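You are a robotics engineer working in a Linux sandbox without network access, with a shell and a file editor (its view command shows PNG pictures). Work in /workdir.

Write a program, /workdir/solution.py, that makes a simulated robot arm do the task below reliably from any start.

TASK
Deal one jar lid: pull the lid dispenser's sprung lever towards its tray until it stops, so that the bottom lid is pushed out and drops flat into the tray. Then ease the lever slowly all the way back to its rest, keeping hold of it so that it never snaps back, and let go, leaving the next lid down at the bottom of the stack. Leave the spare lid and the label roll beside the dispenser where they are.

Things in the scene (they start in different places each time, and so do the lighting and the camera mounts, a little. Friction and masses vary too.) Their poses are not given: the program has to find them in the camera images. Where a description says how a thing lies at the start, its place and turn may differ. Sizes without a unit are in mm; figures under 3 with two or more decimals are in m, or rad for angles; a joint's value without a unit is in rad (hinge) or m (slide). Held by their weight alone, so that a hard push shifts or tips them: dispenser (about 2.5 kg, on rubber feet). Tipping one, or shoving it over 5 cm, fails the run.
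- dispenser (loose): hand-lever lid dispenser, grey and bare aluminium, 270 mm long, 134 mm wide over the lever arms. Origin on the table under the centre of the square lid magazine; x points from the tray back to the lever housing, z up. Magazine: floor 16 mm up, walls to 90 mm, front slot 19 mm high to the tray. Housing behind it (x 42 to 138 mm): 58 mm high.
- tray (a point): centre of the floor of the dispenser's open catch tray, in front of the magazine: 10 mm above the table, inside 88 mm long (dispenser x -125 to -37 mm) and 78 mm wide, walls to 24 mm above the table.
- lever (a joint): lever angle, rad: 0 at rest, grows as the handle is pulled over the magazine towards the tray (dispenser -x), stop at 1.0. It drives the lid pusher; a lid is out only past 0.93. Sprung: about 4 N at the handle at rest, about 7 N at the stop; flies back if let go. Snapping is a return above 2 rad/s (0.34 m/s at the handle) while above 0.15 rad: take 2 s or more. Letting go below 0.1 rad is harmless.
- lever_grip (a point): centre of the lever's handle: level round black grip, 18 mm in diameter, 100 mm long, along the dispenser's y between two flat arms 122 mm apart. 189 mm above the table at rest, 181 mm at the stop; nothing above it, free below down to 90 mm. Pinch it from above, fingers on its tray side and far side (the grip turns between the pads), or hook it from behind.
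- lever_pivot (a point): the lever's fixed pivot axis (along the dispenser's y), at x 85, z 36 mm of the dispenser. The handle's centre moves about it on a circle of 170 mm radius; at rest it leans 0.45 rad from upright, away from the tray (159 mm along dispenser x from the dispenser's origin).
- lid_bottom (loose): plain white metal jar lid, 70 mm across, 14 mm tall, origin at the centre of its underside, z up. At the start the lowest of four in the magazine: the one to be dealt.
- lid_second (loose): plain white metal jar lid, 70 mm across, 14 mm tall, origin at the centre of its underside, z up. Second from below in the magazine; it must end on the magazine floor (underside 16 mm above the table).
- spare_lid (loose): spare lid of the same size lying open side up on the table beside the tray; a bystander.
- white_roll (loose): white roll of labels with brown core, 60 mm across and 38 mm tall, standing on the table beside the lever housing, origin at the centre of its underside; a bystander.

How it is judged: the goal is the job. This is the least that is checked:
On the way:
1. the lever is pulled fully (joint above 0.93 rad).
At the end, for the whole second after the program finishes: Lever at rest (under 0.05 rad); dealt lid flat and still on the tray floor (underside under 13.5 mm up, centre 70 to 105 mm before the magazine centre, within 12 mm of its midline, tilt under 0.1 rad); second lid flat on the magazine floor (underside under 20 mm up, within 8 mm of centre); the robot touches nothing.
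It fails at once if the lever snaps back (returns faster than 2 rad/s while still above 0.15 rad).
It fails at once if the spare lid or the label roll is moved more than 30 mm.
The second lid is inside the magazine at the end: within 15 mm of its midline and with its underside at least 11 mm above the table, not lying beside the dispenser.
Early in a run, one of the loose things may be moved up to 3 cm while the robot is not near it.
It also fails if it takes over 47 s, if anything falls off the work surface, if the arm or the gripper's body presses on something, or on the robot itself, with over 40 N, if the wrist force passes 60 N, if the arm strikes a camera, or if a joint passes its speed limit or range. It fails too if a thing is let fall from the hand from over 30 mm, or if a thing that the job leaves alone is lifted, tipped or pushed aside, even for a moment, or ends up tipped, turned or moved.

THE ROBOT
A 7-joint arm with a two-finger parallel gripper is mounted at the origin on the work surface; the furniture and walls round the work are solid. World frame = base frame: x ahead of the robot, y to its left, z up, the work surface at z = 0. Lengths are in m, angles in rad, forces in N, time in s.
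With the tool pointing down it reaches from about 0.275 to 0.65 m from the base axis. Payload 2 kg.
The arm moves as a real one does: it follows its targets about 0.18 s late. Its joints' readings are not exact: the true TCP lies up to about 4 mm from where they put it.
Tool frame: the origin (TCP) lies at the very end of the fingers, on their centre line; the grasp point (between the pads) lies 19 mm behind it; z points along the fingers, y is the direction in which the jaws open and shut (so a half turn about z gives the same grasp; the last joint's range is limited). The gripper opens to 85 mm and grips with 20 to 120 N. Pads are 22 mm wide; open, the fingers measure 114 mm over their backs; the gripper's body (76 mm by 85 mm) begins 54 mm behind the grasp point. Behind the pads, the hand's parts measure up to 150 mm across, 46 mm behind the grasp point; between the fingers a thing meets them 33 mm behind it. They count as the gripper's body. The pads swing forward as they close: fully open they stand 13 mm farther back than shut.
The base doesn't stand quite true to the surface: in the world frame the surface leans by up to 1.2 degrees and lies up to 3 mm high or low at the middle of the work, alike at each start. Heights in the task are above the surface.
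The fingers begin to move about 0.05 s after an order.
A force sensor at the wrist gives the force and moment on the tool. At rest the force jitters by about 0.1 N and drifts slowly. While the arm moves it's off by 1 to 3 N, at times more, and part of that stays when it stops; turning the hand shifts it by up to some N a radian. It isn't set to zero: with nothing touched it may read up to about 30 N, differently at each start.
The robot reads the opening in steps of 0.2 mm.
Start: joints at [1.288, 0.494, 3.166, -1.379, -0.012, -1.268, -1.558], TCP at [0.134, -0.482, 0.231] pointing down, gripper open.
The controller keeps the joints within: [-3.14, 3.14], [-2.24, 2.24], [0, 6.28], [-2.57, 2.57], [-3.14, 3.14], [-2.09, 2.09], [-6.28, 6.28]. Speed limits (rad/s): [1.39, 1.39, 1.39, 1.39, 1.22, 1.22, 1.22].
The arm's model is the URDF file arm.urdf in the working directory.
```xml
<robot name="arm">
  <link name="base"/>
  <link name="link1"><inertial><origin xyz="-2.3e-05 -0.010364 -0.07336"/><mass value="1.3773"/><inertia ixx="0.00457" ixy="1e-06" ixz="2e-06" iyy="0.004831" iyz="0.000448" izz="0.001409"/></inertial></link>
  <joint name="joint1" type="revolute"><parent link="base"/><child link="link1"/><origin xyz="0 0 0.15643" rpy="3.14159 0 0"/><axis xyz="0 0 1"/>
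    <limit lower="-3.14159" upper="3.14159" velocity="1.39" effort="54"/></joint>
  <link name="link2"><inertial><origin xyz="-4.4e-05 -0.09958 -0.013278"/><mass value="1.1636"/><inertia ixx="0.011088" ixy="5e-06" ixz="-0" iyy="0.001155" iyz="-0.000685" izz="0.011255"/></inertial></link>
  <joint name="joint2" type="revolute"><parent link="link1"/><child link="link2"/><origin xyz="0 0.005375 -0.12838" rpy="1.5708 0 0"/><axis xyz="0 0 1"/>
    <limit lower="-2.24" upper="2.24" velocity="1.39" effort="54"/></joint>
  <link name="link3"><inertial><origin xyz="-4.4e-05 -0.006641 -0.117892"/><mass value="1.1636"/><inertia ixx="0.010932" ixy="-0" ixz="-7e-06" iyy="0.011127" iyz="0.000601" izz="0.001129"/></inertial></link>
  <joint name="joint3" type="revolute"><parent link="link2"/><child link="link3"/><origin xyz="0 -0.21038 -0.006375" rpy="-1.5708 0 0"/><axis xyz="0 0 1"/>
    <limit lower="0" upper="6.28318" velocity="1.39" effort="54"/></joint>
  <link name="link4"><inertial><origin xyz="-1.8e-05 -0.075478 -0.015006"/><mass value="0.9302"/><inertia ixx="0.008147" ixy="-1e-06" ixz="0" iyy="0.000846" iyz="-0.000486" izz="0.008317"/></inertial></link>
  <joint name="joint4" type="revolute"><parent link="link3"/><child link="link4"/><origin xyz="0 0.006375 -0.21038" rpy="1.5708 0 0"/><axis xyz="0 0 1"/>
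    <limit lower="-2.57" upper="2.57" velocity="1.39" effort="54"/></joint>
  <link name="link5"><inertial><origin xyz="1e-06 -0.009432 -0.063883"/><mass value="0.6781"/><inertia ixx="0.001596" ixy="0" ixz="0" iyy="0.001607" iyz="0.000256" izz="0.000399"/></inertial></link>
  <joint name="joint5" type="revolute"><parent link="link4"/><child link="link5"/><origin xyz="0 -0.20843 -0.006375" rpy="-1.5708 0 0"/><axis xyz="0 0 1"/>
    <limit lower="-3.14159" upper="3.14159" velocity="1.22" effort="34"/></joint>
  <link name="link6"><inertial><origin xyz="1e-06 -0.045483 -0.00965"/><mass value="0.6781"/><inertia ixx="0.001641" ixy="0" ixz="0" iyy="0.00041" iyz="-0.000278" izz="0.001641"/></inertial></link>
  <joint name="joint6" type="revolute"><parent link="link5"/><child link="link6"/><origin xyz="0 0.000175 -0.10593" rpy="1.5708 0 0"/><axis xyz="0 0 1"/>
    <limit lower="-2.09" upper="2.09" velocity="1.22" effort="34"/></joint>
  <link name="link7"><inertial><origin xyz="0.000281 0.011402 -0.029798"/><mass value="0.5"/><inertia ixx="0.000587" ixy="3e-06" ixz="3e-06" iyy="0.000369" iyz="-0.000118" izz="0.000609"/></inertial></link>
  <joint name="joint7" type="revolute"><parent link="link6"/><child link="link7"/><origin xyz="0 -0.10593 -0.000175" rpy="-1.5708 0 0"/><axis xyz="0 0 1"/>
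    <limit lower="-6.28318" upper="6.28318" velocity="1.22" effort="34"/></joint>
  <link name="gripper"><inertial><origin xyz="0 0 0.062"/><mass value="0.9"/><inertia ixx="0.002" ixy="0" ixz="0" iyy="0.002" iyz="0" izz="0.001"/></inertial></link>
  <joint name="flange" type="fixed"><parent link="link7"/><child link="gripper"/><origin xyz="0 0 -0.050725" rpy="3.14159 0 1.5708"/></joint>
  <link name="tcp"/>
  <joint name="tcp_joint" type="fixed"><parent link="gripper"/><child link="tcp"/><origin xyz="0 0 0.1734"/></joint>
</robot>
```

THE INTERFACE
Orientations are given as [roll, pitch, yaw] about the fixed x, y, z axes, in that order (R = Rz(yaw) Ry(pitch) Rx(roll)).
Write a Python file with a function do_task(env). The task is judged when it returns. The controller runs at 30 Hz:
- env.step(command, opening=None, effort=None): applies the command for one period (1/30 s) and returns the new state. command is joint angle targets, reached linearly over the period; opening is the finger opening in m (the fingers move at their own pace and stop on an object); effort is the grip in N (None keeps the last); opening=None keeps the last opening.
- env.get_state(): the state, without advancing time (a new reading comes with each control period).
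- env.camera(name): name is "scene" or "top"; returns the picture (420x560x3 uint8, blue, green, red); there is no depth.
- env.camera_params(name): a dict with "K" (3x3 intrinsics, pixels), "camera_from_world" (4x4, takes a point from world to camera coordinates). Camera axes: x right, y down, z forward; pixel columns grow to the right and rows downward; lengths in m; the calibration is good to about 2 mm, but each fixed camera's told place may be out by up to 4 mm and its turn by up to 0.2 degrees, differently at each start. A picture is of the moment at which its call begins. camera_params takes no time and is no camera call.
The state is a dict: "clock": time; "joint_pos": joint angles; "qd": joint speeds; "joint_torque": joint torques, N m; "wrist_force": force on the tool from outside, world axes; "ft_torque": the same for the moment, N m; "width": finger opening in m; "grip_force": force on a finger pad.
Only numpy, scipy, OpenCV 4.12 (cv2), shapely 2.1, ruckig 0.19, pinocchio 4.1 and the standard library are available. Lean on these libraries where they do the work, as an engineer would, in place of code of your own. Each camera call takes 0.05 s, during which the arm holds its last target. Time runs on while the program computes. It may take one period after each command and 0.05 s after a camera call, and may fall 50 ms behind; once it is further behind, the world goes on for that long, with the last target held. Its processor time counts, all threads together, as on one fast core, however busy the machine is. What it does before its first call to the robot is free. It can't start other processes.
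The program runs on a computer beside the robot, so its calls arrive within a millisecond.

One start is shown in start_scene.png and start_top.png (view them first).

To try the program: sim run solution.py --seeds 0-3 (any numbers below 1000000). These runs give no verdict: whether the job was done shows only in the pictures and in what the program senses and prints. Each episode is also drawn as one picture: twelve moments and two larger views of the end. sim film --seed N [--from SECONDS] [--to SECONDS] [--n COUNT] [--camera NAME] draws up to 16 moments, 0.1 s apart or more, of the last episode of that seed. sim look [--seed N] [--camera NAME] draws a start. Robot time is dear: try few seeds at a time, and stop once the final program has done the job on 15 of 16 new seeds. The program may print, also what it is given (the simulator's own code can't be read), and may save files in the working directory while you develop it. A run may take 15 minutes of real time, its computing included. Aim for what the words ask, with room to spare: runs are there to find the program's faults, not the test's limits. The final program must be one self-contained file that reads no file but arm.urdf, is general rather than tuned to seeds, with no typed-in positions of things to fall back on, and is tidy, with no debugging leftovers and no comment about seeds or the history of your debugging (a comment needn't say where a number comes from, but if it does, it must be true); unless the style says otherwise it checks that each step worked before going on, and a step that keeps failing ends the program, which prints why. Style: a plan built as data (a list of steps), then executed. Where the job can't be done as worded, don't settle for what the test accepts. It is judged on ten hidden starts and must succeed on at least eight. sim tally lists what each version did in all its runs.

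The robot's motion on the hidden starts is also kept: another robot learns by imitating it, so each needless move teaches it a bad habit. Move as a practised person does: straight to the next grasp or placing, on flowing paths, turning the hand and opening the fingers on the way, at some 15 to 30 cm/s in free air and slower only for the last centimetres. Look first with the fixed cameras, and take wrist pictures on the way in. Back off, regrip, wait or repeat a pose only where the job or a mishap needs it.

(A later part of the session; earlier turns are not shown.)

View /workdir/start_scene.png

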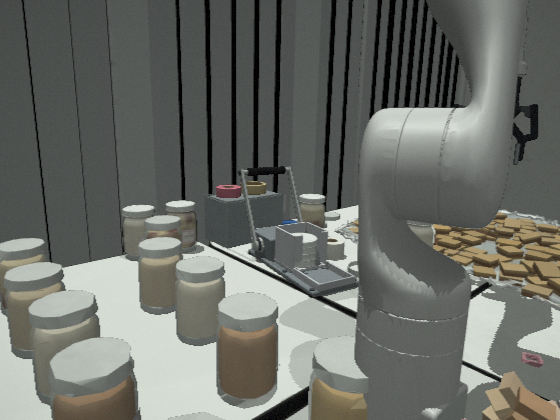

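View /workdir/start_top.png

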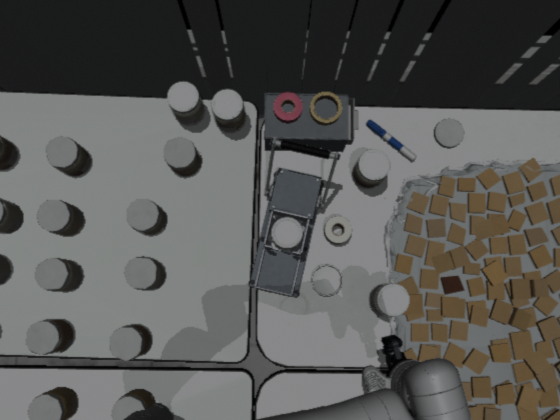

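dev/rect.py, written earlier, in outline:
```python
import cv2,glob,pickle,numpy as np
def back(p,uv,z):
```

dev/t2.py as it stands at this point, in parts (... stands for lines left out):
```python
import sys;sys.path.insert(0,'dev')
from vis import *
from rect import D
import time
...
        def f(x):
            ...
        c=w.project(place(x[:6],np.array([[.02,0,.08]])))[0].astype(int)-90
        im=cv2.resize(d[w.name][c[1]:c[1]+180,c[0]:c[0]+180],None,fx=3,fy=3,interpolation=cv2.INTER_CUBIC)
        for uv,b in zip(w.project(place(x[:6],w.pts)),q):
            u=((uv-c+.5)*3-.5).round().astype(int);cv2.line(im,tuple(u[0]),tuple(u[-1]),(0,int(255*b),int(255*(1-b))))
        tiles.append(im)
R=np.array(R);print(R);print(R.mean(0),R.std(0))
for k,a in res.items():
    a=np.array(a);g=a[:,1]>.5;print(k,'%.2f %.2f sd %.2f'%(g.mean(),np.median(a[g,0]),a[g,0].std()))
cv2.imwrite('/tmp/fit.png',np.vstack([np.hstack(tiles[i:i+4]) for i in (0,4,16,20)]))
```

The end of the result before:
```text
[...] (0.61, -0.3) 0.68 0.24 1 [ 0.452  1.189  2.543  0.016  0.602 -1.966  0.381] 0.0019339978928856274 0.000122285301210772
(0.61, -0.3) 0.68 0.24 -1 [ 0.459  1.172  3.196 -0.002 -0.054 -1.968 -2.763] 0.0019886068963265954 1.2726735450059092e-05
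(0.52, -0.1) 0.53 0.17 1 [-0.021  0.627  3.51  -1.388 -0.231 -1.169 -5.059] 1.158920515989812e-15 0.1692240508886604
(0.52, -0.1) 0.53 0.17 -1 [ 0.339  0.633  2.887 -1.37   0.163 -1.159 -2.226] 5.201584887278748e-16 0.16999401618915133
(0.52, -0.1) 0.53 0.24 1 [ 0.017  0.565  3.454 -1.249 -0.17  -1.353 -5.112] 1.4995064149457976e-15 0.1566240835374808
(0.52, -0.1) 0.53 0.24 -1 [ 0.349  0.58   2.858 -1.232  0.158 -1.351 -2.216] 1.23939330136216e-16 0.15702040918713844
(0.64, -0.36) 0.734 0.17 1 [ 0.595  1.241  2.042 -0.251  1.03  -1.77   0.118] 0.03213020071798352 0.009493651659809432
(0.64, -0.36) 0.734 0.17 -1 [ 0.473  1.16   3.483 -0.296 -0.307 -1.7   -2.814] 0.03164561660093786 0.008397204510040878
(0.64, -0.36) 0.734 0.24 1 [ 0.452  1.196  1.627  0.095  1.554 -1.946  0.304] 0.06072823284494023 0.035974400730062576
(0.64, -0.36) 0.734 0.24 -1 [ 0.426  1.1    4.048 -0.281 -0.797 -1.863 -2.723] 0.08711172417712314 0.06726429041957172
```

```bash
cd /workdir; cat > solution.py <<'E'
"""Deal one jar lid from a hand-lever dispenser.

The dispenser is found by fitting its outline in both fixed cameras. The hand
pinches the lever's grip from above, follows the lever's arc until it feels the
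stop, eases back until it feels the rest, and lets go. PLAN lists the steps.
"""
from dataclasses import dataclass
from typing import Callable

import cv2
import numpy as np
import pinocchio as pin
import ruckig
from scipy.optimize import least_squares

PERIOD = 1 / 30
CAMERA_TIME = 0.05

# The dispenser, in its own frame (m, rad).
PIVOT = np.array([0.085, 0.0, 0.036])
LEVER_RADIUS = 0.170
REST_LEAN = 0.45
STOP_ANGLE = 1.0
GRIP_RADIUS = 0.009

# The hand and its motion (m, rad, s, N).
PAD_DEPTH = 0.019          # from the TCP back to the grasp point
OPENING = 0.056
PINCH_FORCE = 20.0
PINCH_ANGLE = 0.025        # closing here draws the lever off its rest rather than into it
REACH = (0.275, 0.73)      # of the grasp point, with the hand tilted outwards
UPRIGHT_REACH = 0.58       # farther out the hand is tilted about the grip
TRAVEL_SPEED = 0.28
PULL_SPEED = 0.65          # lever speeds, rad/s
RETURN_SPEED = 0.42
FEEL_SPEED = 0.07
FEEL_ZONE = 0.06           # lever angle either side of an end in which it is felt for
END_FORCE = 3.5            # rise in resistance that marks an end of the lever's travel
JAM_FORCE = 18.0
YIELD_FORCE = 3.0          # the hand gives way to forces across the arc above this
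YIELD_RATE = 0.0006        # m/s per N


class StepFailed(Exception):
    """A step did not have the intended result."""


def require(condition, reason):
    if not condition:
        raise StepFailed(reason)


def smoothstep(x):
    x = np.clip(x, 0.0, 1.0)
    return x * x * (3 - 2 * x)


def lever_frame(angle):
    """Columns: along the lever, along the grip, and the direction of pulling."""
    s, c = np.sin(REST_LEAN - angle), np.cos(REST_LEAN - angle)
    return np.array([[s, 0.0, -c], [0.0, 1.0, 0.0], [c, 0.0, s]])


def grip_centre(angle):
    return PIVOT + LEVER_RADIUS * lever_frame(angle)[:, 0]


def heading(pose):
    return pin.rpy.rpyToMatrix(0.0, 0.0, pose[3])


def place(pose, points):
    """Dispenser points in the world, for a dispenser pose (x, y, z, yaw)."""
    return points @ heading(pose).T + pose[:3]


# ---------------------------------------------------------------- vision

GRIP_X, _, GRIP_Z = 1000 * grip_centre(0.0)

# Straight features (kind, cameras, from, to; mm). A "rim" is a thin bright line, a
# "bar" is the black grip, and an "edge" has the darker dispenser on its left.
LINES = [
    ("bar", "top scene", (GRIP_X, -48, GRIP_Z), (GRIP_X, 48, GRIP_Z)),
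    ("rim", "top scene", (-122, 40, 24), (-48, 40, 24)),
    ("rim", "top scene", (-122, -40, 24), (-48, -40, 24)),
    ("rim", "scene", (-126, -36, 24), (-126, 36, 24)),
    ("rim", "top scene", (-35, 39.5, 90), (35, 39.5, 90)),
    ("rim", "top scene", (-35, -39.5, 90), (35, -39.5, 90)),
    ("rim", "top scene", (39.5, -35, 90), (39.5, 35, 90)),
    ("edge", "top", (-112, -55, 8), (55, -55, 8)),
    ("edge", "top", (55, 55, 8), (-112, 55, 8)),
    ("edge", "top", (138, -40, 58), (138, 40, 58)),
    ("edge", "top", (-130, 45, 8), (-130, -45, 8)),
    ("edge", "scene", (100, 55, 3), (-112, 55, 3)),
]

# Seen from above: (brighter point, darker point; mm), and the log contrast expected.
CONTRASTS = [pair for side in (-1, 1) for pair in (
    ((20, 15 * side, 72), (65, 30 * side, 58), 0.25),
    ((-20, 15 * side, 72), (-70, 22 * side, 10), 0.25),
    ((-105, 66 * side, 0), (-105, 25 * side, 10), 0.25),
    ((-60, 66 * side, 0), (-60, 25 * side, 10), 0.25),
    ((-143, 25 * side, 0), (-112, 15 * side, 10), 0.25),
    ((-90, 10 * side, 10), (GRIP_X, 12 * side, GRIP_Z), 0.7),
    ((110, 30 * side, 58), (GRIP_X, 38 * side, GRIP_Z), 0.7),
    ((GRIP_X - 20, 25 * side, GRIP_Z), (GRIP_X, 25 * side, GRIP_Z), 0.7),
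    ((GRIP_X + 20, 25 * side, GRIP_Z), (GRIP_X, 25 * side, GRIP_Z), 0.7),
)]

MIN_SUPPORT = 0.4          # share of the outline that must be seen to trust a pose
LINE_NOISE = 1.0           # px
CAMERA_ERROR = 1.3         # px, from the error in a camera's told pose
SURFACE_ERROR = 0.002      # m


class Camera:
    """A fixed camera, its latest picture, and the features it looks for."""

    def __init__(self, env, name):
        self.env, self.name = env, name
        params = env.camera_params(name)
        intrinsics, extrinsics = np.array(params["K"]), np.array(params["camera_from_world"])
        self.matrix = intrinsics @ extrinsics[:3]
        self.focal = intrinsics[0, 0]
        self.eye = np.linalg.inv(extrinsics)[:3, 3]
        self.shift = np.zeros(2)
        self.picture = None
        pieces, kinds = [], []
        for kind, cameras, a, b in LINES:
            if name in cameras:
                count = round(np.linalg.norm(np.subtract(b, a)) / 24)
                pieces.append(np.linspace(a, b, 6 * count).reshape(count, 6, 3) / 1000)
                kinds += [kind] * count
        self.pieces, self.kinds = np.concatenate(pieces), np.array(kinds)
        self.middles = self.pieces.mean(axis=1)

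    def capture(self):
        grey = cv2.cvtColor(self.env.camera(self.name), cv2.COLOR_BGR2GRAY)
        self.picture = np.log(grey.astype(np.float32) + 12)

    def project(self, points):
        h = points @ self.matrix[:, :3].T + self.matrix[:, 3]
        return h[..., :2] / h[..., 2:] + self.shift

    def read(self, pixels):
        """Log brightness at an array of pixel positions."""
        grid = pixels.astype(np.float32).reshape(len(pixels), -1, 2)
        values = cv2.remap(self.picture, grid, None, cv2.INTER_LINEAR,
                           borderMode=cv2.BORDER_REPLICATE)
        return values.reshape(pixels.shape[:-1])

    def scan(self, pose, span):
        """Each piece's normal, and its match (0 to 1) at sideways offsets up to `span` px."""
        step, margin = 0.25, 32
        points = place(pose, self.pieces)
        pixels = self.project(points)
        along = pixels[:, -1] - pixels[:, 0]
        normals = along[:, ::-1] * (-1, 1) / np.linalg.norm(along, axis=1)[:, None]
        count = round(span / step)
        wide = step * np.arange(-count - margin, count + margin + 1)
        profiles = self.read(pixels[:, :, None] + wide[:, None] * normals[:, None, None]).mean(1)

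        def at(offset):
            columns = np.rint(np.reshape(offset, (-1, 1)) / step).astype(int).clip(-margin, margin)
            return profiles[np.arange(len(profiles))[:, None],
                            columns + margin + np.arange(2 * count + 1)]

        half = GRIP_RADIUS * self.focal / np.linalg.norm(points[:, 0] - self.eye, axis=1)
        sides = at(1.5), at(-1.5)
        contrast = {
            "rim": at(0) - 0.75 * np.maximum(*sides) - 0.25 * np.minimum(*sides),
            "edge": (at(0.75) - at(-0.75)) / 2,
            "bar": np.minimum(at(half + 1) - at(half - 1), at(-half - 1) - at(1 - half)) / 2,
        }
        chosen = np.select([self.kinds[:, None] == k for k in contrast], list(contrast.values()))
        return wide[margin:-margin], normals, np.tanh(np.maximum(chosen, 0) / 0.1)

    def match(self, pose):
        """Where each piece is seen close to `pose`: pixels, normals and weights."""
        offsets, normals, scores = self.scan(pose, 2.0)
        best = offsets[scores.argmax(axis=1)]
        pixels = self.project(place(pose, self.middles)) + best[:, None] * normals
        return pixels, normals, scores.max(axis=1) * (np.abs(best) < offsets[-1])

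    def support(self, pose):
        return self.scan(pose, 0.75)[2].max(axis=1).mean()


def rough_poses(top, count=6):
    """The likeliest poses with the grip in reach, by the pattern of light and dark."""
    cell, pad = 0.006, 52
    axis = np.arange(-REACH[1] - pad * cell, REACH[1] + pad * cell, cell)
    ground = np.stack(np.meshgrid(axis[axis > -pad * cell], axis, indexing="ij"), axis=-1)
    planes = {z: top.read(top.project(np.insert(ground, 2, z / 1000, axis=2)))
              for z in {point[2] for pair in CONTRASTS for point in pair[:2]}}
    grips = ground[pad:-pad, pad:-pad]
    rows, columns = grips.shape[:2]
    radius = np.linalg.norm(grips, axis=2)
    in_reach = (radius > REACH[0]) & (radius < REACH[1])

    def seen(point, yaw):
        x, y = (point[0] - GRIP_X) / 1000 / cell, point[1] / 1000 / cell
        i = pad + round(x * np.cos(yaw) - y * np.sin(yaw))
        j = pad + round(x * np.sin(yaw) + y * np.cos(yaw))
        return planes[point[2]][i:i + rows, j:j + columns]

    found = []
    for yaw in np.arange(-np.pi, np.pi, 0.06):
        score = in_reach * sum(np.minimum(seen(bright, yaw) - seen(dark, yaw), full) / full
                               for bright, dark, full in CONTRASTS)
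        best = np.unravel_index(score.argmax(), score.shape)
        origin = grips[best] - GRIP_X / 1000 * np.array([np.cos(yaw), np.sin(yaw)])
        found.append((score[best], np.array([*origin, 0.0, yaw])))
    return [pose for _, pose in sorted(found, key=lambda item: -item[0])[:count]]


def vote(cameras, pose, span, turn):
    """The best matching pose within `span` and `turn` of `pose`, and its score."""
    slides = np.arange(-span, span + 1e-6, 0.002)
    moves = np.stack(np.meshgrid(slides, slides, 0.0, np.arange(-turn, turn + 1e-6, 0.015)),
                     axis=-1).reshape(-1, 4)
    total = 0.0
    for camera in cameras:
        offsets, normals, scores = camera.scan(pose, 30.0)
        pixels = [camera.project(place(pose + nudge, camera.middles))
                  for nudge in 0.001 * np.eye(5, 4, -1)]
        slopes = ((pixels[1:] - pixels[0]) * normals).sum(axis=2) / 0.001
        columns = np.rint((moves @ slopes - offsets[0]) / (offsets[1] - offsets[0])).astype(int)
        total += scores[np.arange(len(scores)), columns.clip(0, len(offsets) - 1)].mean(axis=1)
    return pose + moves[total.argmax()], total.max() / len(cameras)


def refine(cameras, pose, align=False):
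    """Least-squares pose. With `align`, also the surface height and the cameras' shifts."""
    free = np.array([True, True, align, True] + [align] * 2 * len(cameras))
    spread = np.array([np.inf, np.inf, SURFACE_ERROR, np.inf] + [CAMERA_ERROR] * 2 * len(cameras))
    values = np.concatenate([pose] + [camera.shift for camera in cameras])

    def misfits(unknowns):
        values[free] = unknowns
        errors = []
        for camera, shift, (pixels, normals, _) in zip(cameras, values[4:].reshape(-1, 2), matches):
            camera.shift = shift.copy()
            predicted = camera.project(place(values[:4], camera.middles))
            errors.append(((predicted - pixels) * normals).sum(axis=1) / LINE_NOISE)
        return np.concatenate(errors)

    for _ in range(3):
        matches = [camera.match(values[:4]) for camera in cameras]
        weights = np.concatenate([m[2] for m in matches]) / np.hypot(1, misfits(values[free]))
        fit = least_squares(lambda x: np.append(weights * misfits(x), x / spread[free]),
                            values[free], method="lm", max_nfev=30)
        misfits(fit.x)
    return values[:4]


# ---------------------------------------------------------------- arm

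def time_law(start, end, speed, acceleration, end_speed=0.0):
    """A jerk-limited move of one coordinate from standstill; it runs on at `end_speed`."""
    request = ruckig.InputParameter(1)
    request.current_position, request.target_position = [start], [end]
    request.target_velocity = [end_speed]
    request.max_velocity, request.max_acceleration = [speed], [acceleration]
    request.max_jerk = [5 * acceleration]
    trajectory = ruckig.Trajectory(1)
    ruckig.Ruckig(1).calculate(request, trajectory)
    return (lambda t: trajectory.at_time(t)[0][0]), trajectory.duration


class Arm:
    """Cartesian control of the grasp point."""

    def __init__(self, env):
        self.env = env
        self.model = pin.buildModelFromUrdf("arm.urdf")
        tcp = self.model.frames[self.model.getFrameId("tcp")]
        offset = tcp.placement * pin.SE3(np.eye(3), np.array([0.0, 0.0, -PAD_DEPTH]))
        self.frame = self.model.addFrame(
            pin.Frame("grasp", tcp.parentJoint, offset, pin.FrameType.OP_FRAME))
        self.data = self.model.createData()
        self.state = env.get_state()
        self.posture = np.array(self.state["joint_pos"])
        self.command = self.posture.copy()

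    def hand(self, joints=None):
        """The grasp frame at the given joints, or as measured."""
        joints = np.array(self.state["joint_pos"]) if joints is None else joints
        pin.framesForwardKinematics(self.model, self.data, joints)
        return self.data.oMf[self.frame].copy()

    def solve(self, position, rotation, joints):
        """Inverse kinematics from `joints`, keeping the elbow near its starting plane."""
        for _ in range(4):
            hand = self.hand(joints)
            error = np.append(position - hand.translation, pin.log3(rotation @ hand.rotation.T))
            jacobian = pin.computeFrameJacobian(self.model, self.data, joints, self.frame,
                                                pin.LOCAL_WORLD_ALIGNED)
            inverse = jacobian.T @ np.linalg.inv(jacobian @ jacobian.T + 1e-5 * np.eye(6))
            drift = 0.02 * (self.posture - joints) * (np.arange(7) == 2)
            joints = joints + drift + inverse @ (error - jacobian @ drift)
        return joints.clip(self.model.lowerPositionLimit + 0.03,
                           self.model.upperPositionLimit - 0.03)

    def move(self, position, rotation, opening=None, periods=1.0):
        """Command a pose for one period, `periods` on from the last command."""
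        change = self.solve(position, rotation, self.command) - self.command
        excess = np.abs(change / (0.8 * self.model.velocityLimit * PERIOD * periods)).max()
        self.command = self.command + change / max(excess, 1.0)
        self.hold(opening)

    def hold(self, opening=None):
        self.state = self.env.step(self.command, opening=opening, effort=PINCH_FORCE)

    def wait_for(self, condition, timeout, opening=None):
        deadline = self.clock + timeout
        while not condition() and self.clock < deadline:
            self.hold(opening)
        return condition()

    def lag(self):
        return np.linalg.norm(self.hand().translation - self.hand(self.command).translation)

    @property
    def clock(self):
        return self.state["clock"]

    @property
    def force(self):
        return np.array(self.state["wrist_force"])

    @property
    def width(self):
        return self.state["width"]


# ---------------------------------------------------------------- the job

class Job:
    """What is known about the scene, and the actions and checks that PLAN is made of."""

    def __init__(self, env):
        self.arm = Arm(env)
        self.top, self.scene = Camera(env, "top"), Camera(env, "scene")
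        self.pose = None             # of the dispenser
        self.rotation = None         # of the hand on the grip
        self.tare = None             # wrist force with nothing touched
        self.angle = PINCH_ANGLE     # lever angle commanded
        self.give = np.zeros(3)      # how far the hand has yielded from the planned arc
        self.end_felt = False

    def locate(self):
        cameras = self.top, self.scene
        for camera in cameras:
            camera.shift = np.zeros(2)
            camera.capture()
        pose, _ = max((vote([self.top], guess, 0.016, 0.09) for guess in rough_poses(self.top)),
                      key=lambda item: item[1])
        pose = refine([self.top], pose)
        aside, _ = vote([self.scene], pose, 0.024, 0.0)
        self.scene.shift = np.mean(self.scene.project(place(aside, self.scene.middles))
                                   - self.scene.project(place(pose, self.scene.middles)), axis=0)
        self.pose = refine(cameras, pose, align=True)

    def check_located(self):
        for camera in (self.top, self.scene):
            require(camera.support(self.pose) > MIN_SUPPORT,
                    f"the {camera.name} camera does not show the dispenser clearly")

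    def track(self):
        """Look again from the side; True if the dispenser has been moved."""
        self.scene.capture()
        before = self.scene.support(self.pose)
        pose, score = vote([self.scene], self.pose, 0.036, 0.12)
        if score < max(before + 0.05, 0.75 * MIN_SUPPORT):
            return False
        self.top.capture()
        cameras = self.top, self.scene
        self.pose = refine(cameras, vote(cameras, pose, 0.012, 0.06)[0])
        return True

    def grasp(self, near):
        """Where to pinch the grip, with the hand's turn closest to the rotation `near`."""
        position = place(self.pose, grip_centre(PINCH_ANGLE))
        tilt = np.clip(3.0 * (np.hypot(*position[:2]) - UPRIGHT_REACH), 0.0, 0.45)
        outwards = np.sign(heading(self.pose)[:, 0] @ position)
        frame = heading(self.pose) @ pin.rpy.rpyToMatrix(0.0, -outwards * tilt, 0.0)
        turns = [frame @ pin.rpy.rpyToMatrix(np.pi, 0.0, side * np.pi / 2) for side in (-1, 1)]
        return position, max(turns, key=lambda rotation: np.trace(rotation @ near.T))

    def reach(self):
        """Sweep over the lever and down astride its grip, watching for it being moved."""
        arm = self.arm
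        start = arm.hand(arm.command)
        goal, rotation = self.grasp(start.rotation)
        back = -rotation[:, 2]
        lift = 0.6 * start.translation + 0.4 * goal + (0.0, 0.0, 0.09)
        points = np.array([start.translation, lift, goal + 0.14 * back, goal + 0.09 * back, goal])
        u = np.linspace(0, 1, 200)[:, None]
        order = np.arange(5)
        path = ((1, 4, 6, 4, 1) * u ** order * (1 - u) ** (4 - order)) @ points
        lengths = np.append(0, np.linalg.norm(np.diff(path, axis=0), axis=1).cumsum())
        travelled, duration = time_law(0.0, lengths[-1], TRAVEL_SPEED, 0.4)
        looks = [0.30, 0.11]         # distances to go at which to look again
        planned, correction = goal, np.zeros(3)
        turn = pin.log3(start.rotation.T @ rotation)
        arm.hold()
        began = last = arm.clock
        time = 0.0
        while time < duration:
            look = looks and lengths[-1] - travelled(time) < looks[0]
            now = arm.clock
            periods, last = max((now - last) / PERIOD, 1.0), now
            time = now - began + PERIOD + (CAMERA_TIME / 2 if look else 0.0)
            distance = travelled(time)
            correction += 0.2 * (goal - planned - correction)
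            turn += 0.2 * (pin.log3(start.rotation.T @ rotation) - turn)
            position = np.array([np.interp(distance, lengths, axis) for axis in path.T])
            share = min(distance / (lengths[-1] - 0.03), 1.0)
            arm.move(position + correction, start.rotation @ pin.exp3(share * (2 - share) * 0.5 * turn + 0.5 * share * turn),
                     OPENING, periods + bool(look))
            if look:
                looks.pop(0)
                if self.track():
                    goal, rotation = self.grasp(rotation)
        self.rotation = rotation

    def check_astride(self):
        require(self.arm.wait_for(lambda: self.arm.lag() < 0.003, 1.0),
                "the hand did not arrive at the grip")

    def pinch(self):
        arm = self.arm
        self.tare = arm.force
        arm.wait_for(lambda: arm.state["grip_force"] > 0.5 * PINCH_FORCE
                     and arm.width < 2 * GRIP_RADIUS + 0.003, 1.5, opening=0.0)

    def check_held(self):
        require(abs(self.arm.width - 2 * GRIP_RADIUS) < 0.005,
                f"the fingers are {1000 * self.arm.width:.0f} mm apart: the grip is not held")

    def lever_angle(self):
        """The lever's angle, going by the measured place of the hand."""
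        hand = self.arm.hand().translation
        x, _, z = heading(self.pose).T @ (hand - self.pose[:3]) - self.give - PIVOT
        return REST_LEAN - np.arctan2(x, z)

    def swing(self, end, speed):
        """Carry the grip along its arc until the end of the travel, near `end`, is felt."""
        arm = self.arm
        sense = np.sign(end - self.angle)
        angle_at, _ = time_law(self.angle, end - sense * FEEL_ZONE, speed, 1.2, sense * FEEL_SPEED)
        self.end_felt = False
        began, resistances = arm.clock, []
        while sense * (self.angle - end) < 2 * FEEL_ZONE:
            self.angle = angle_at(arm.clock - began + PERIOD)
            arm.move(place(self.pose, grip_centre(self.angle) + self.give), self.rotation)
            self.check_held()
            angle = self.lever_angle()
            axes = lever_frame(angle)
            force = axes.T @ heading(self.pose).T @ (arm.force - self.tare)
            across = force[:2] - force[:2].clip(-YIELD_FORCE, YIELD_FORCE)
            self.give += axes[:, :2] @ across * YIELD_RATE * PERIOD
            resistances.append(-sense * force[2])
            near_end = sense * (end - angle) < FEEL_ZONE
            self.end_felt = near_end and resistances[-1] > np.median(resistances[-20:]) + END_FORCE
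            if self.end_felt or resistances[-1] > JAM_FORCE:
                self.angle = angle
                arm.move(place(self.pose, grip_centre(angle) + self.give), self.rotation)
                return

    def pull(self):
        self.swing(STOP_ANGLE, PULL_SPEED)

    def ease_back(self):
        self.swing(0.0, RETURN_SPEED)

    def check_end_felt(self):
        require(self.end_felt, f"no end of travel was felt; the lever is at {self.angle:.2f} rad")

    def let_go(self):
        self.arm.wait_for(lambda: self.arm.width > 0.03, 1.0, opening=OPENING)

    def check_open(self):
        require(self.arm.width > 0.03, "the fingers did not open")

    def withdraw(self):
        arm = self.arm
        start = arm.hand(arm.command)
        distance, duration = time_law(0.0, 0.08, TRAVEL_SPEED, 0.6)
        for time in np.arange(PERIOD, duration + PERIOD, PERIOD):
            arm.move(start.translation - distance(time) * start.rotation[:, 2], start.rotation)

    def check_clear(self):
        require(self.arm.wait_for(lambda: self.arm.lag() < 0.003, 1.0), "the hand is not clear")


@dataclass(frozen=True)
class Step:
    name: str
    action: Callable
    check: Callable
    tries: int = 1


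PLAN = [
    Step("find the dispenser", Job.locate, Job.check_located, tries=3),
    Step("reach for the grip", Job.reach, Job.check_astride),
    Step("pinch the grip", Job.pinch, Job.check_held),
    Step("pull the lever to its stop", Job.pull, Job.check_end_felt),
    Step("ease the lever back to rest", Job.ease_back, Job.check_end_felt),
    Step("let go", Job.let_go, Job.check_open),
    Step("withdraw", Job.withdraw, Job.check_clear),
]


def run(job, step):
    for _ in range(step.tries):
        try:
            step.action(job)
            step.check(job)
            return True
        except StepFailed as failure:
            print(f"Could not {step.name}: {failure}.")
    return False


def do_task(env):
    job = Job(env)
    for step in PLAN:
        run(job, step)
E
cat > dev/off.py <<'E'
import sys;sys.path[:0]=['dev','.']
import solution as S,numpy as np,time,cv2
from rect import D
np.set_printoptions(precision=4,suppress=True,linewidth=170)
class Env:
    def __init__(s,d): s.d=d
    def get_state(s): return s.d['state']
    def camera(s,n): return s.d[n]
    def camera_params(s,n): return s.d[n+'_p']
res={}
for k,d in enumerate(D):
    j=S.Job(Env(d));t=time.time();j.locate();t=time.time()-t
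    V=[round(float(S.vote([j.top],g,.016,.09)[1]),2) for g in S.rough_poses(j.top)]
    t2=time.time();m=j.track();t2=time.time()-t2
    g=S.place(j.pose,S.grip_centre(0))
    print(k,j.pose,j.top.shift.round(1),j.scene.shift.round(1),'sup %.2f %.2f'%(j.top.support(j.pose),j.scene.support(j.pose)),V,'r %.3f t %.2f %.3f'%(np.hypot(*g[:2]),t,t2),m)
    for c in (j.top,j.scene):
        px,n,w=c.match(j.pose);e=((c.project(S.place(j.pose,c.middles))-px)*n).sum(1)
        i=0
        for li,(kind,cams,a,b) in enumerate(S.LINES):
            if c.name in cams:
                cnt=round(np.linalg.norm(np.subtract(b,a))/24);res.setdefault((c.name,li,kind),[]).extend(zip(e[i:i+cnt],w[i:i+cnt]));i+=cnt
for k,a in res.items():
    a=np.array(a);g=a[:,1]>.5;print(k,'%.2f %.2f sd %.2f'%(g.mean(),np.median(a[g,0]),a[g,0].std()))
E
export OMP_NUM_THREADS=1 OPENBLAS_NUM_THREADS=1; python dev/off.py
```

```text
0 [ 0.4187 -0.2542  0.0012  0.4214] [ 1.6 -0.4] [-1.  -0.6] sup 0.87 0.86 [0.63, 0.68, 0.16, 0.7, 0.61, 0.43] r 0.595 t 0.58 0.061 False
1 [ 0.4322 -0.3002  0.0007 -0.235 ] [-0.3 -1.4] [1.  0.6] sup 0.93 0.95 [0.85, 0.83, 0.24, 0.79, 0.3, 0.76] r 0.677 t 0.47 0.052 False
2 [ 0.4026 -0.2102  0.0005  0.8346] [-0.3 -0.2] [ 0.1 -0.3] sup 0.94 0.79 [0.88, 0.86, 0.81, 0.85, 0.13, 0.43] r 0.518 t 0.46 0.031 False
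3 [ 0.4216 -0.2813 -0.0006 -0.1478] [ 0.8 -1. ] [-0.   1.4] sup 0.87 0.84 [0.44, 0.66, 0.58, 0.47, 0.75, 0.72] r 0.654 t 0.43 0.033 False
4 [ 0.4469 -0.2441  0.0017 -0.1588] [0.6 0.4] [-0.8 -0.7] sup 0.83 0.95 [0.63, 0.69, 0.5, 0.24, 0.15, 0.6] r 0.661 t 0.36 0.022 False
5 [ 0.4419 -0.2086  0.0015  0.077 ] [1.1 0.2] [-0.9 -0.9] sup 0.92 0.93 [0.8, 0.85, 0.23, 0.76, 0.83, 0.15] r 0.632 t 0.44 0.029 False
6 [ 0.4012 -0.2771  0.0014  0.1728] [ 1.3 -0. ] [-0.9 -0.8] sup 0.82 0.83 [0.62, 0.6, 0.51, 0.51, 0.13, 0.1] r 0.611 t 0.35 0.026 False
7 [ 0.3971 -0.2552 -0.      0.0098] [ 0.6 -1.2] [0.2 0.6] sup 0.93 0.89 [0.76, 0.72, 0.69, 0.67, 0.47, 0.37] r 0.611 t 0.34 0.024 False
8 [ 0.4055 -0.1848  0.0022  0.6557] [ 1.5 -0.4] [-0.8 -1.3] sup 0.88 0.91 [0.76, 0.73, 0.77, 0.64, 0.4, 0.5] r 0.539 t 0.37 0.025 False
9 [ 0.4103 -0.3255  0.0003  0.6392] [ 0.5 -1.3] [0.7 0.8] sup 0.96 0.76 [0.82, 0.78, 0.13, 0.81, 0.12, 0.15] r 0.585 t 0.34 0.033 False
10 [ 0.4501 -0.282   0.0013 -0.0771] [ 0.3 -0.6] [ 0.  -0.4] sup 0.91 0.85 [0.62, 0.67, 0.8, 0.75, 0.44, 0.79] r 0.676 t 0.46 0.024 False
11 [ 0.3622 -0.2972  0.0004 -0.2179] [0.7 0.4] [-0.8  0.1] sup 0.87 0.75 [0.81, 0.81, 0.6, 0.79, 0.73, 0.35] r 0.615 t 0.40 0.025 False
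('top', 0, 'bar') 1.00 0.00 sd 0.38
('top', 1, 'rim') 1.00 0.50 sd 0.21
('top', 2, 'rim') 1.00 -0.50 sd 0.17
('top', 4, 'rim') 1.00 0.00 sd 0.22
('top', 5, 'rim') 1.00 -0.50 sd 0.17
('top', 6, 'rim') 1.00 0.00 sd 0.17
('top', 7, 'edge') 0.99 -0.50 sd 0.39
('top', 8, 'edge') 0.87 -0.75 sd 0.41
('top', 9, 'edge') 0.72 -0.25 sd 0.23
('top', 10, 'edge') 0.79 -0.37 sd 0.46
('scene', 0, 'bar') 0.92 -0.25 sd 0.50
('scene', 1, 'rim') 0.97 0.00 sd 0.27
('scene', 2, 'rim') 0.75 -0.50 sd 0.39
('scene', 3, 'rim') 0.72 0.25 sd 0.37
('scene', 4, 'rim') 0.97 -0.50 sd 0.37
('scene', 5, 'rim') 1.00 -0.25 sd 0.20
('scene', 6, 'rim') 1.00 0.00 sd 0.30
('scene', 11, 'edge') 0.82 -0.50 sd 0.45
```

```bash
cd /workdir; mkdir -p logs; cat > dev/wrap.txt <<'E'

import pickle as _pk, os as _os
_real = do_task
_run = run
_L = dict(rows=[], pics=[], marks=[])
def run(job, step, *a):
    _L['job'] = job
    r = _run(job, step, *a)
    _L['marks'].append((step.name, job.arm.env.get_state()['clock'], r))
    return r
class _Env:
    def __init__(s, e): s.e = e
    def __getattr__(s, n): return getattr(s.e, n)
    def camera(s, n):
        t = s.e.get_state()['clock']; im = s.e.camera(n); _L['pics'].append((n, t, im, s.e.get_state()['joint_pos'])); return im
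    def step(s, c, opening=None, effort=None):
        st = s.e.step(c, opening=opening, effort=effort); j = _L.get('job')
        _L['rows'].append(dict(st, cmd=np.array(c), angle=j.angle, give=j.give.copy(), pose=None if j.pose is None else j.pose.copy(), tare=j.tare))
        return st
def do_task(env):
    e = _Env(env)
    try:
        _real(e)
    finally:
        j = _L.pop('job'); e.camera('top'); e.camera('scene')
        _L['params'] = {n: env.camera_params(n) for n in ('top', 'scene')}
        _L['pose'] = j.pose; _L['shift'] = dict(top=j.top.shift, scene=j.scene.shift)
        name = 'logs/%08d.pkl' % (abs(_L['params']['top']['camera_from_world'][0][3]) * 1e8)
        _pk.dump(_L, open(name, 'wb'))
        print(name, [(n.split()[0], round(t, 2)) for n, t, r in _L['marks']], 'pose', _L['rows'][0]['pose'].round(4), '->', j.pose.round(4))
E
cat > dev/go.sh <<'E'
cd /workdir; cat solution.py dev/wrap.txt > logged.py; sim run logged.py --seeds $1
E
cat > dev/plot.py <<'E'
import sys;sys.path[:0]=['dev','.']
import solution as S,numpy as np,pickle,cv2
class Env:
    def get_state(s): return dict(joint_pos=np.zeros(7))
A=S.Arm(Env())
def load(f):
    L=pickle.load(open(f,'rb'));R=L['rows'];o=[]
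    for r in R:
        p=L['pose'];H=S.heading(p)
        h=H.T@(A.hand(np.array(r['joint_pos'])).translation-p[:3])-S.PIVOT
        c=H.T@(A.hand(r['cmd']).translation-p[:3])-S.PIVOT
        a=.45-np.arctan2(h[0],h[2]);ac=.45-np.arctan2(c[0],c[2])
        tare=R[-1]['tare'] if R[-1]['tare'] is not None else R[0]['wrist_force']
        F=S.lever_frame(a).T@H.T@(r['wrist_force']-tare)
        o.append([r['clock'],a,ac,np.hypot(h[0],h[2])*1e3-170,np.hypot(c[0],c[2])*1e3-170,h[1]*1e3,*F,r['width']*1e3,r['grip_force'],*(h*1e3),*(c*1e3)])
    return L,np.array(o)
def panel(t,ys,names,lo,hi,W=900,H=220):
    im=np.full((H,W,3),255,np.uint8);X=lambda t_:(t_-t[0])/(t[-1]-t[0])*(W-1);Y=lambda y:(hi-np.clip(y,lo,hi))/(hi-lo)*(H-1)
    for s in np.arange(np.ceil(t[0]),t[-1]): cv2.line(im,(int(X(s)),0),(int(X(s)),H),(225,)*3);cv2.putText(im,'%d'%s,(int(X(s)),H-3),0,.35,(0,0,0))
    for v in np.linspace(lo,hi,7): cv2.line(im,(0,int(Y(v))),(W,int(Y(v))),(210,)*3);cv2.putText(im,'%.2f'%v,(0,int(Y(v))+10),0,.35,(0,0,0))
    for i,(y,n) in enumerate(zip(ys,names)):
        c=[(0,0,220),(0,150,0),(220,0,0),(0,0,0)][i];cv2.polylines(im,[np.c_[X(t),Y(y)].astype(np.int32)],False,c,1,cv2.LINE_AA);cv2.putText(im,n,(60+90*i,12),0,.45,c)
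    return im
if __name__=='__main__':
    cols=[]
    for f in sys.argv[1:]:
        L,o=load(f);t=o[:,0]
        v=np.linalg.norm(np.gradient(o[:,11:14],t,axis=0),axis=1)
        qd=np.abs([r['qd'] for r in L['rows']]).max(1)
        cols.append(np.vstack([panel(t,o[:,1:3].T,['angle','cmd'],-.1,1.1),panel(t,o[:,3:6].T,['dr','dr cmd','y'],-9,9),panel(t,o[:,6:9].T,['Fr','Fy','Ft'],-18,18,H=330),panel(t,[*o[:,9:11].T,v/10,qd*50],['w','grip','cm/s','qd*50'],0,60)]))
    cv2.imwrite('/tmp/plot.png',np.hstack(cols))
E
time bash dev/go.sh 1-2
```

```text
seed 1: ran (13.96 s, 0.12 s of it while the program computed)
  peaks (forces smoothed over 0.04 s; joint_speed as a share of its limit): {'wrist_N': 13.66, 'joint_speed': 0.46}
  printed:
    logs/27261069.pkl [('find', 0.23), ('reach', 3.36), ('pinch', 3.69), ('pull', 7.83), ('ease', 11.39), ('let', 11.56), ('withdraw', 12.56)] pose [ 4.026e-01 -2.102e-01  5.000e-04  8.346e-01] -> [ 4.026e-01 -2.102e-01  5.000e-04  8.346e-01]
seed 2: ran (13.9 s, 0.13 s of it while the program computed)
  peaks (forces smoothed over 0.04 s; joint_speed as a share of its limit): {'wrist_N': 14.07, 'joint_speed': 0.65}
  printed:
    logs/25949247.pkl [('find', 0.23), ('reach', 3.13), ('pinch', 3.47), ('pull', 7.47), ('ease', 11.33), ('let', 11.5), ('withdraw', 12.5)] pose [ 0.4216 -0.2813 -0.0006 -0.1478] -> [ 0.4216 -0.2813 -0.0006 -0.1478]
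seed 1 drawn, picture: /workdir/pics/film_14_1.png
seed 2 drawn, picture: /workdir/pics/film_14_2.png
2 run

real	1m33.832s
user	0m0.076s
sys	0m0.035s
```

```bash
cd /workdir; python dev/plot.py logs/27261069.pkl logs/25949247.pkl
```

View /tmp/plot.png

View /workdir/pics/film_14_2.png

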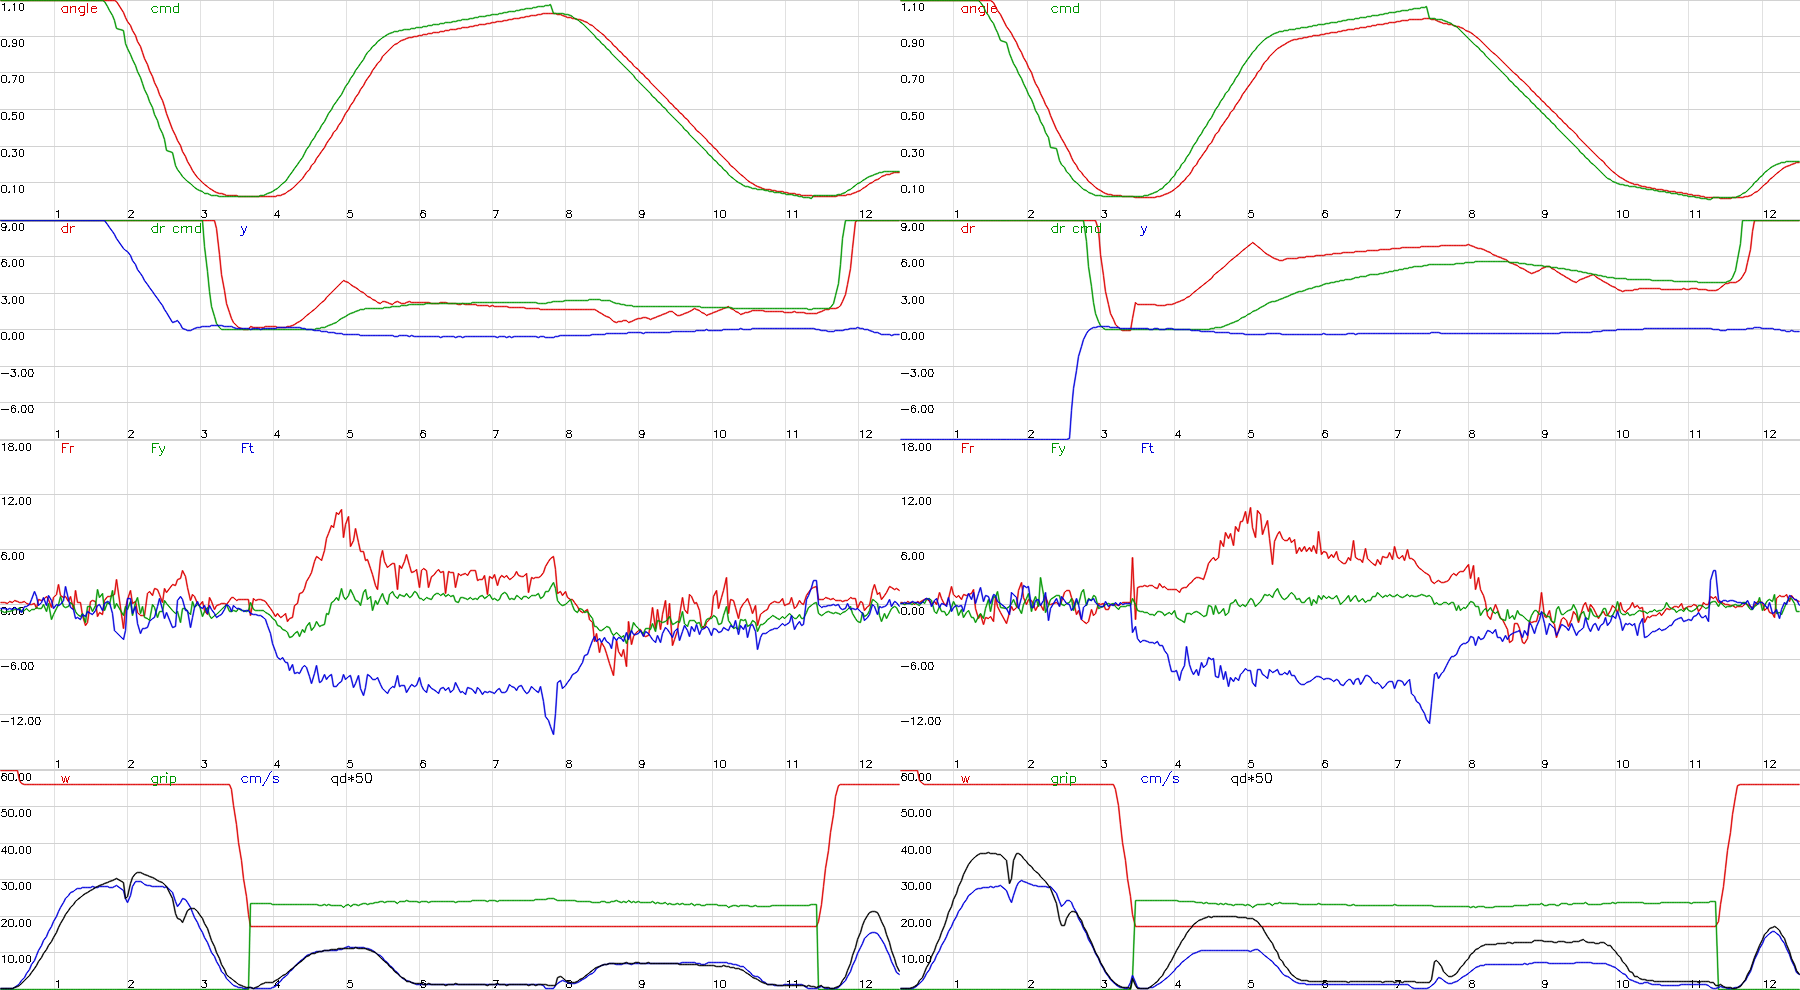

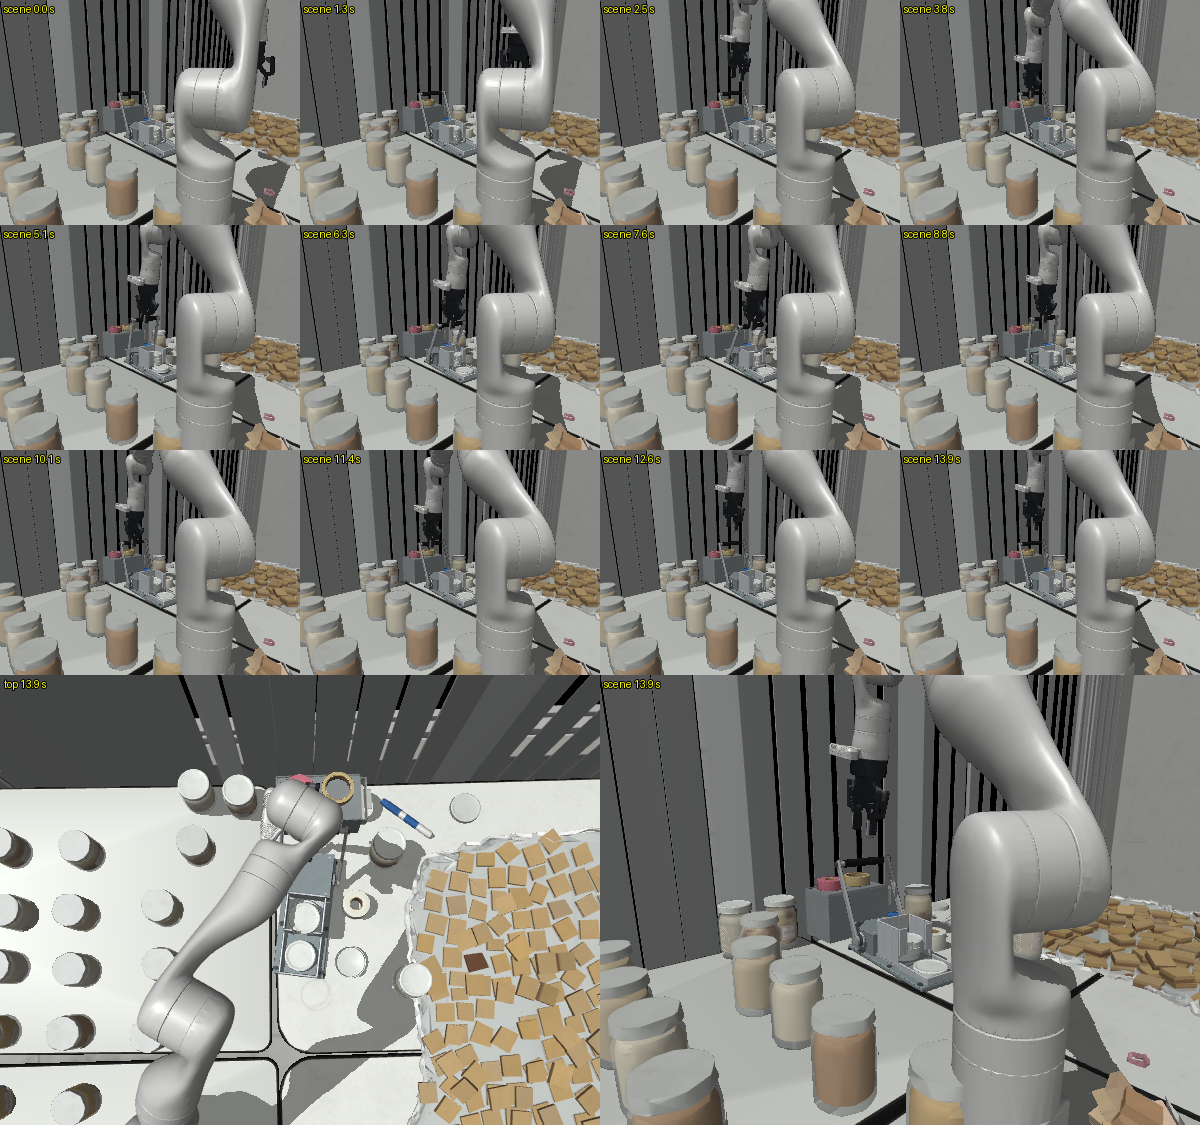

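```bash
cd /workdir; cat > dev/diff.py <<'E'
import sys,pickle,cv2,numpy as np
rows=[]
for f in sys.argv[1:]:
    L=pickle.load(open(f,'rb'));P=L['pics']
    top=[p for p in P if p[0]=='top'];sc=[p for p in P if p[0]=='scene']
    T=lambda p:p[2][110:340,170:400];C=lambda p:p[2][110:340,160:390]
    t=[T(top[0]),T(top[-1]),cv2.absdiff(T(top[0]),T(top[-1]))*2,C(sc[min(2,len(sc)-1)]),C(sc[-1])]
    r=cv2.resize(np.hstack(t),None,fx=1.6,fy=1.6,interpolation=cv2.INTER_CUBIC);cv2.putText(r,f,(5,15),0,.5,(0,255,255));rows.append(r)
    print(f,[(p[0],round(p[1],2)) for p in P])
cv2.imwrite('/tmp/diff.png',np.vstack(rows))
E
python dev/diff.py logs/27261069.pkl logs/25949247.pkl
python - <<'E'
import sys;sys.path[:0]=['dev','.']
from plot import *
np.set_printoptions(precision=3,suppress=True,linewidth=170)
for f in ['logs/27261069.pkl','logs/25949247.pkl']:
    L,o=load(f)
    for n,t,_ in L['marks'][3:5]:
        print(n);print(o[(o[:,0]>t-.4)&(o[:,0]<t+.15)][:,[0,1,2,6,8]])
E
```

View /tmp/diff.png

```text
logs/27261069.pkl [('top', 0.0), ('scene', 0.05), ('scene', 1.86), ('scene', 2.54), ('top', 12.56), ('scene', 12.61)]
logs/25949247.pkl [('top', 0.0), ('scene', 0.05), ('scene', 1.63), ('scene', 2.32), ('top', 12.5), ('scene', 12.55)]
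pull the lever to its stop
[[  7.458   1.008   1.051   3.408  -9.704]
 [  7.492   1.01    1.053   1.271  -9.677]
 [  7.525   1.013   1.055   2.988  -8.952]
 [  7.558   1.015   1.058   2.877  -9.137]
 [  7.592   1.017   1.06    2.971  -9.46 ]
 [  7.625   1.02    1.062   3.001  -9.582]
 [  7.658   1.022   1.065   3.109  -8.994]
 [  7.692   1.024   1.067   3.453 -10.646]
 [  7.725   1.025   1.069   4.196 -12.224]
 [  7.758   1.025   1.071   4.74  -12.694]
 [  7.792   1.026   1.074   5.065 -13.319]
 [  7.825   1.026   1.026   5.257 -14.278]
 [  7.858   1.025   1.026   3.824 -11.977]
 [  7.892   1.023   1.026   1.191  -8.551]
 [  7.925   1.019   1.025   1.469  -8.306]
 [  7.958   1.015   1.023   1.023  -9.142]]
ease the lever back to rest
[[11.025  0.044  0.036 -0.033 -2.162]
 [11.058  0.042  0.034  0.159 -2.01 ]
 [11.092  0.04   0.032  0.739 -1.227]
 [11.125  0.037  0.029 -0.408 -2.684]
 [11.158  0.035  0.027 -0.204 -2.299]
 [11.192  0.033  0.025  0.476 -1.881]
 [11.225  0.031  0.022  0.093 -2.268]
 [11.258  0.028  0.02   0.038 -2.181]
 [11.292  0.027  0.018  1.038  0.574]
 [11.325  0.026  0.015  1.349  1.004]
 [11.358  0.026  0.013  1.729  1.834]
 [11.392  0.026  0.026  1.9    2.639]
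 [11.425  0.026  0.026  1.964  2.612]
 [11.458  0.026  0.026  0.498  0.004]
 [11.492  0.025  0.026  0.527 -0.302]
 [11.525  0.024  0.026  0.563 -0.192]]
pull the lever to its stop
[[  7.1     0.986   1.04    5.369  -8.452]
 [  7.133   0.988   1.042   4.787  -8.822]
 [  7.167   0.99    1.045   5.987  -8.422]
 [  7.2     0.993   1.047   4.998  -8.234]
 [  7.233   0.994   1.049   5.014  -9.758]
 [  7.267   0.995   1.051   4.771 -10.052]
 [  7.3     0.995   1.054   4.346 -10.612]
 [  7.333   0.995   1.056   3.916 -10.79 ]
 [  7.367   0.996   1.058   3.839 -11.355]
 [  7.4     0.996   1.061   3.517 -11.914]
 [  7.433   0.996   1.063   3.388 -12.606]
 [  7.467   0.997   0.998   3.119 -13.018]
 [  7.5     0.995   0.996   2.57  -10.847]
 [  7.533   0.993   0.996   2.25   -7.626]
 [  7.567   0.989   0.995   2.533  -7.478]
 [  7.6     0.984   0.994   2.581  -8.048]]
ease the lever back to rest
[[10.967  0.038  0.028 -0.283 -1.724]
 [11.     0.036  0.026 -0.171 -1.647]
 [11.033  0.033  0.023 -0.268 -1.756]
 [11.067  0.031  0.021 -0.054 -1.347]
 [11.1    0.029  0.019 -0.115 -1.217]
 [11.133  0.027  0.016 -0.776 -0.897]
 [11.167  0.024  0.014 -0.302 -1.451]
 [11.2    0.022  0.012  0.17  -1.449]
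 [11.233  0.02   0.01   0.019 -1.203]
 [11.267  0.018  0.007 -0.045 -1.837]
 [11.3    0.016  0.005  0.927  2.582]
 [11.333  0.016  0.016  0.683  3.666]
 [11.367  0.016  0.016  0.909  3.714]
 [11.4    0.016  0.016  0.188  0.593]
 [11.433  0.015  0.016  0.329  0.263]
 [11.467  0.014  0.016  0.134  0.397]]
```

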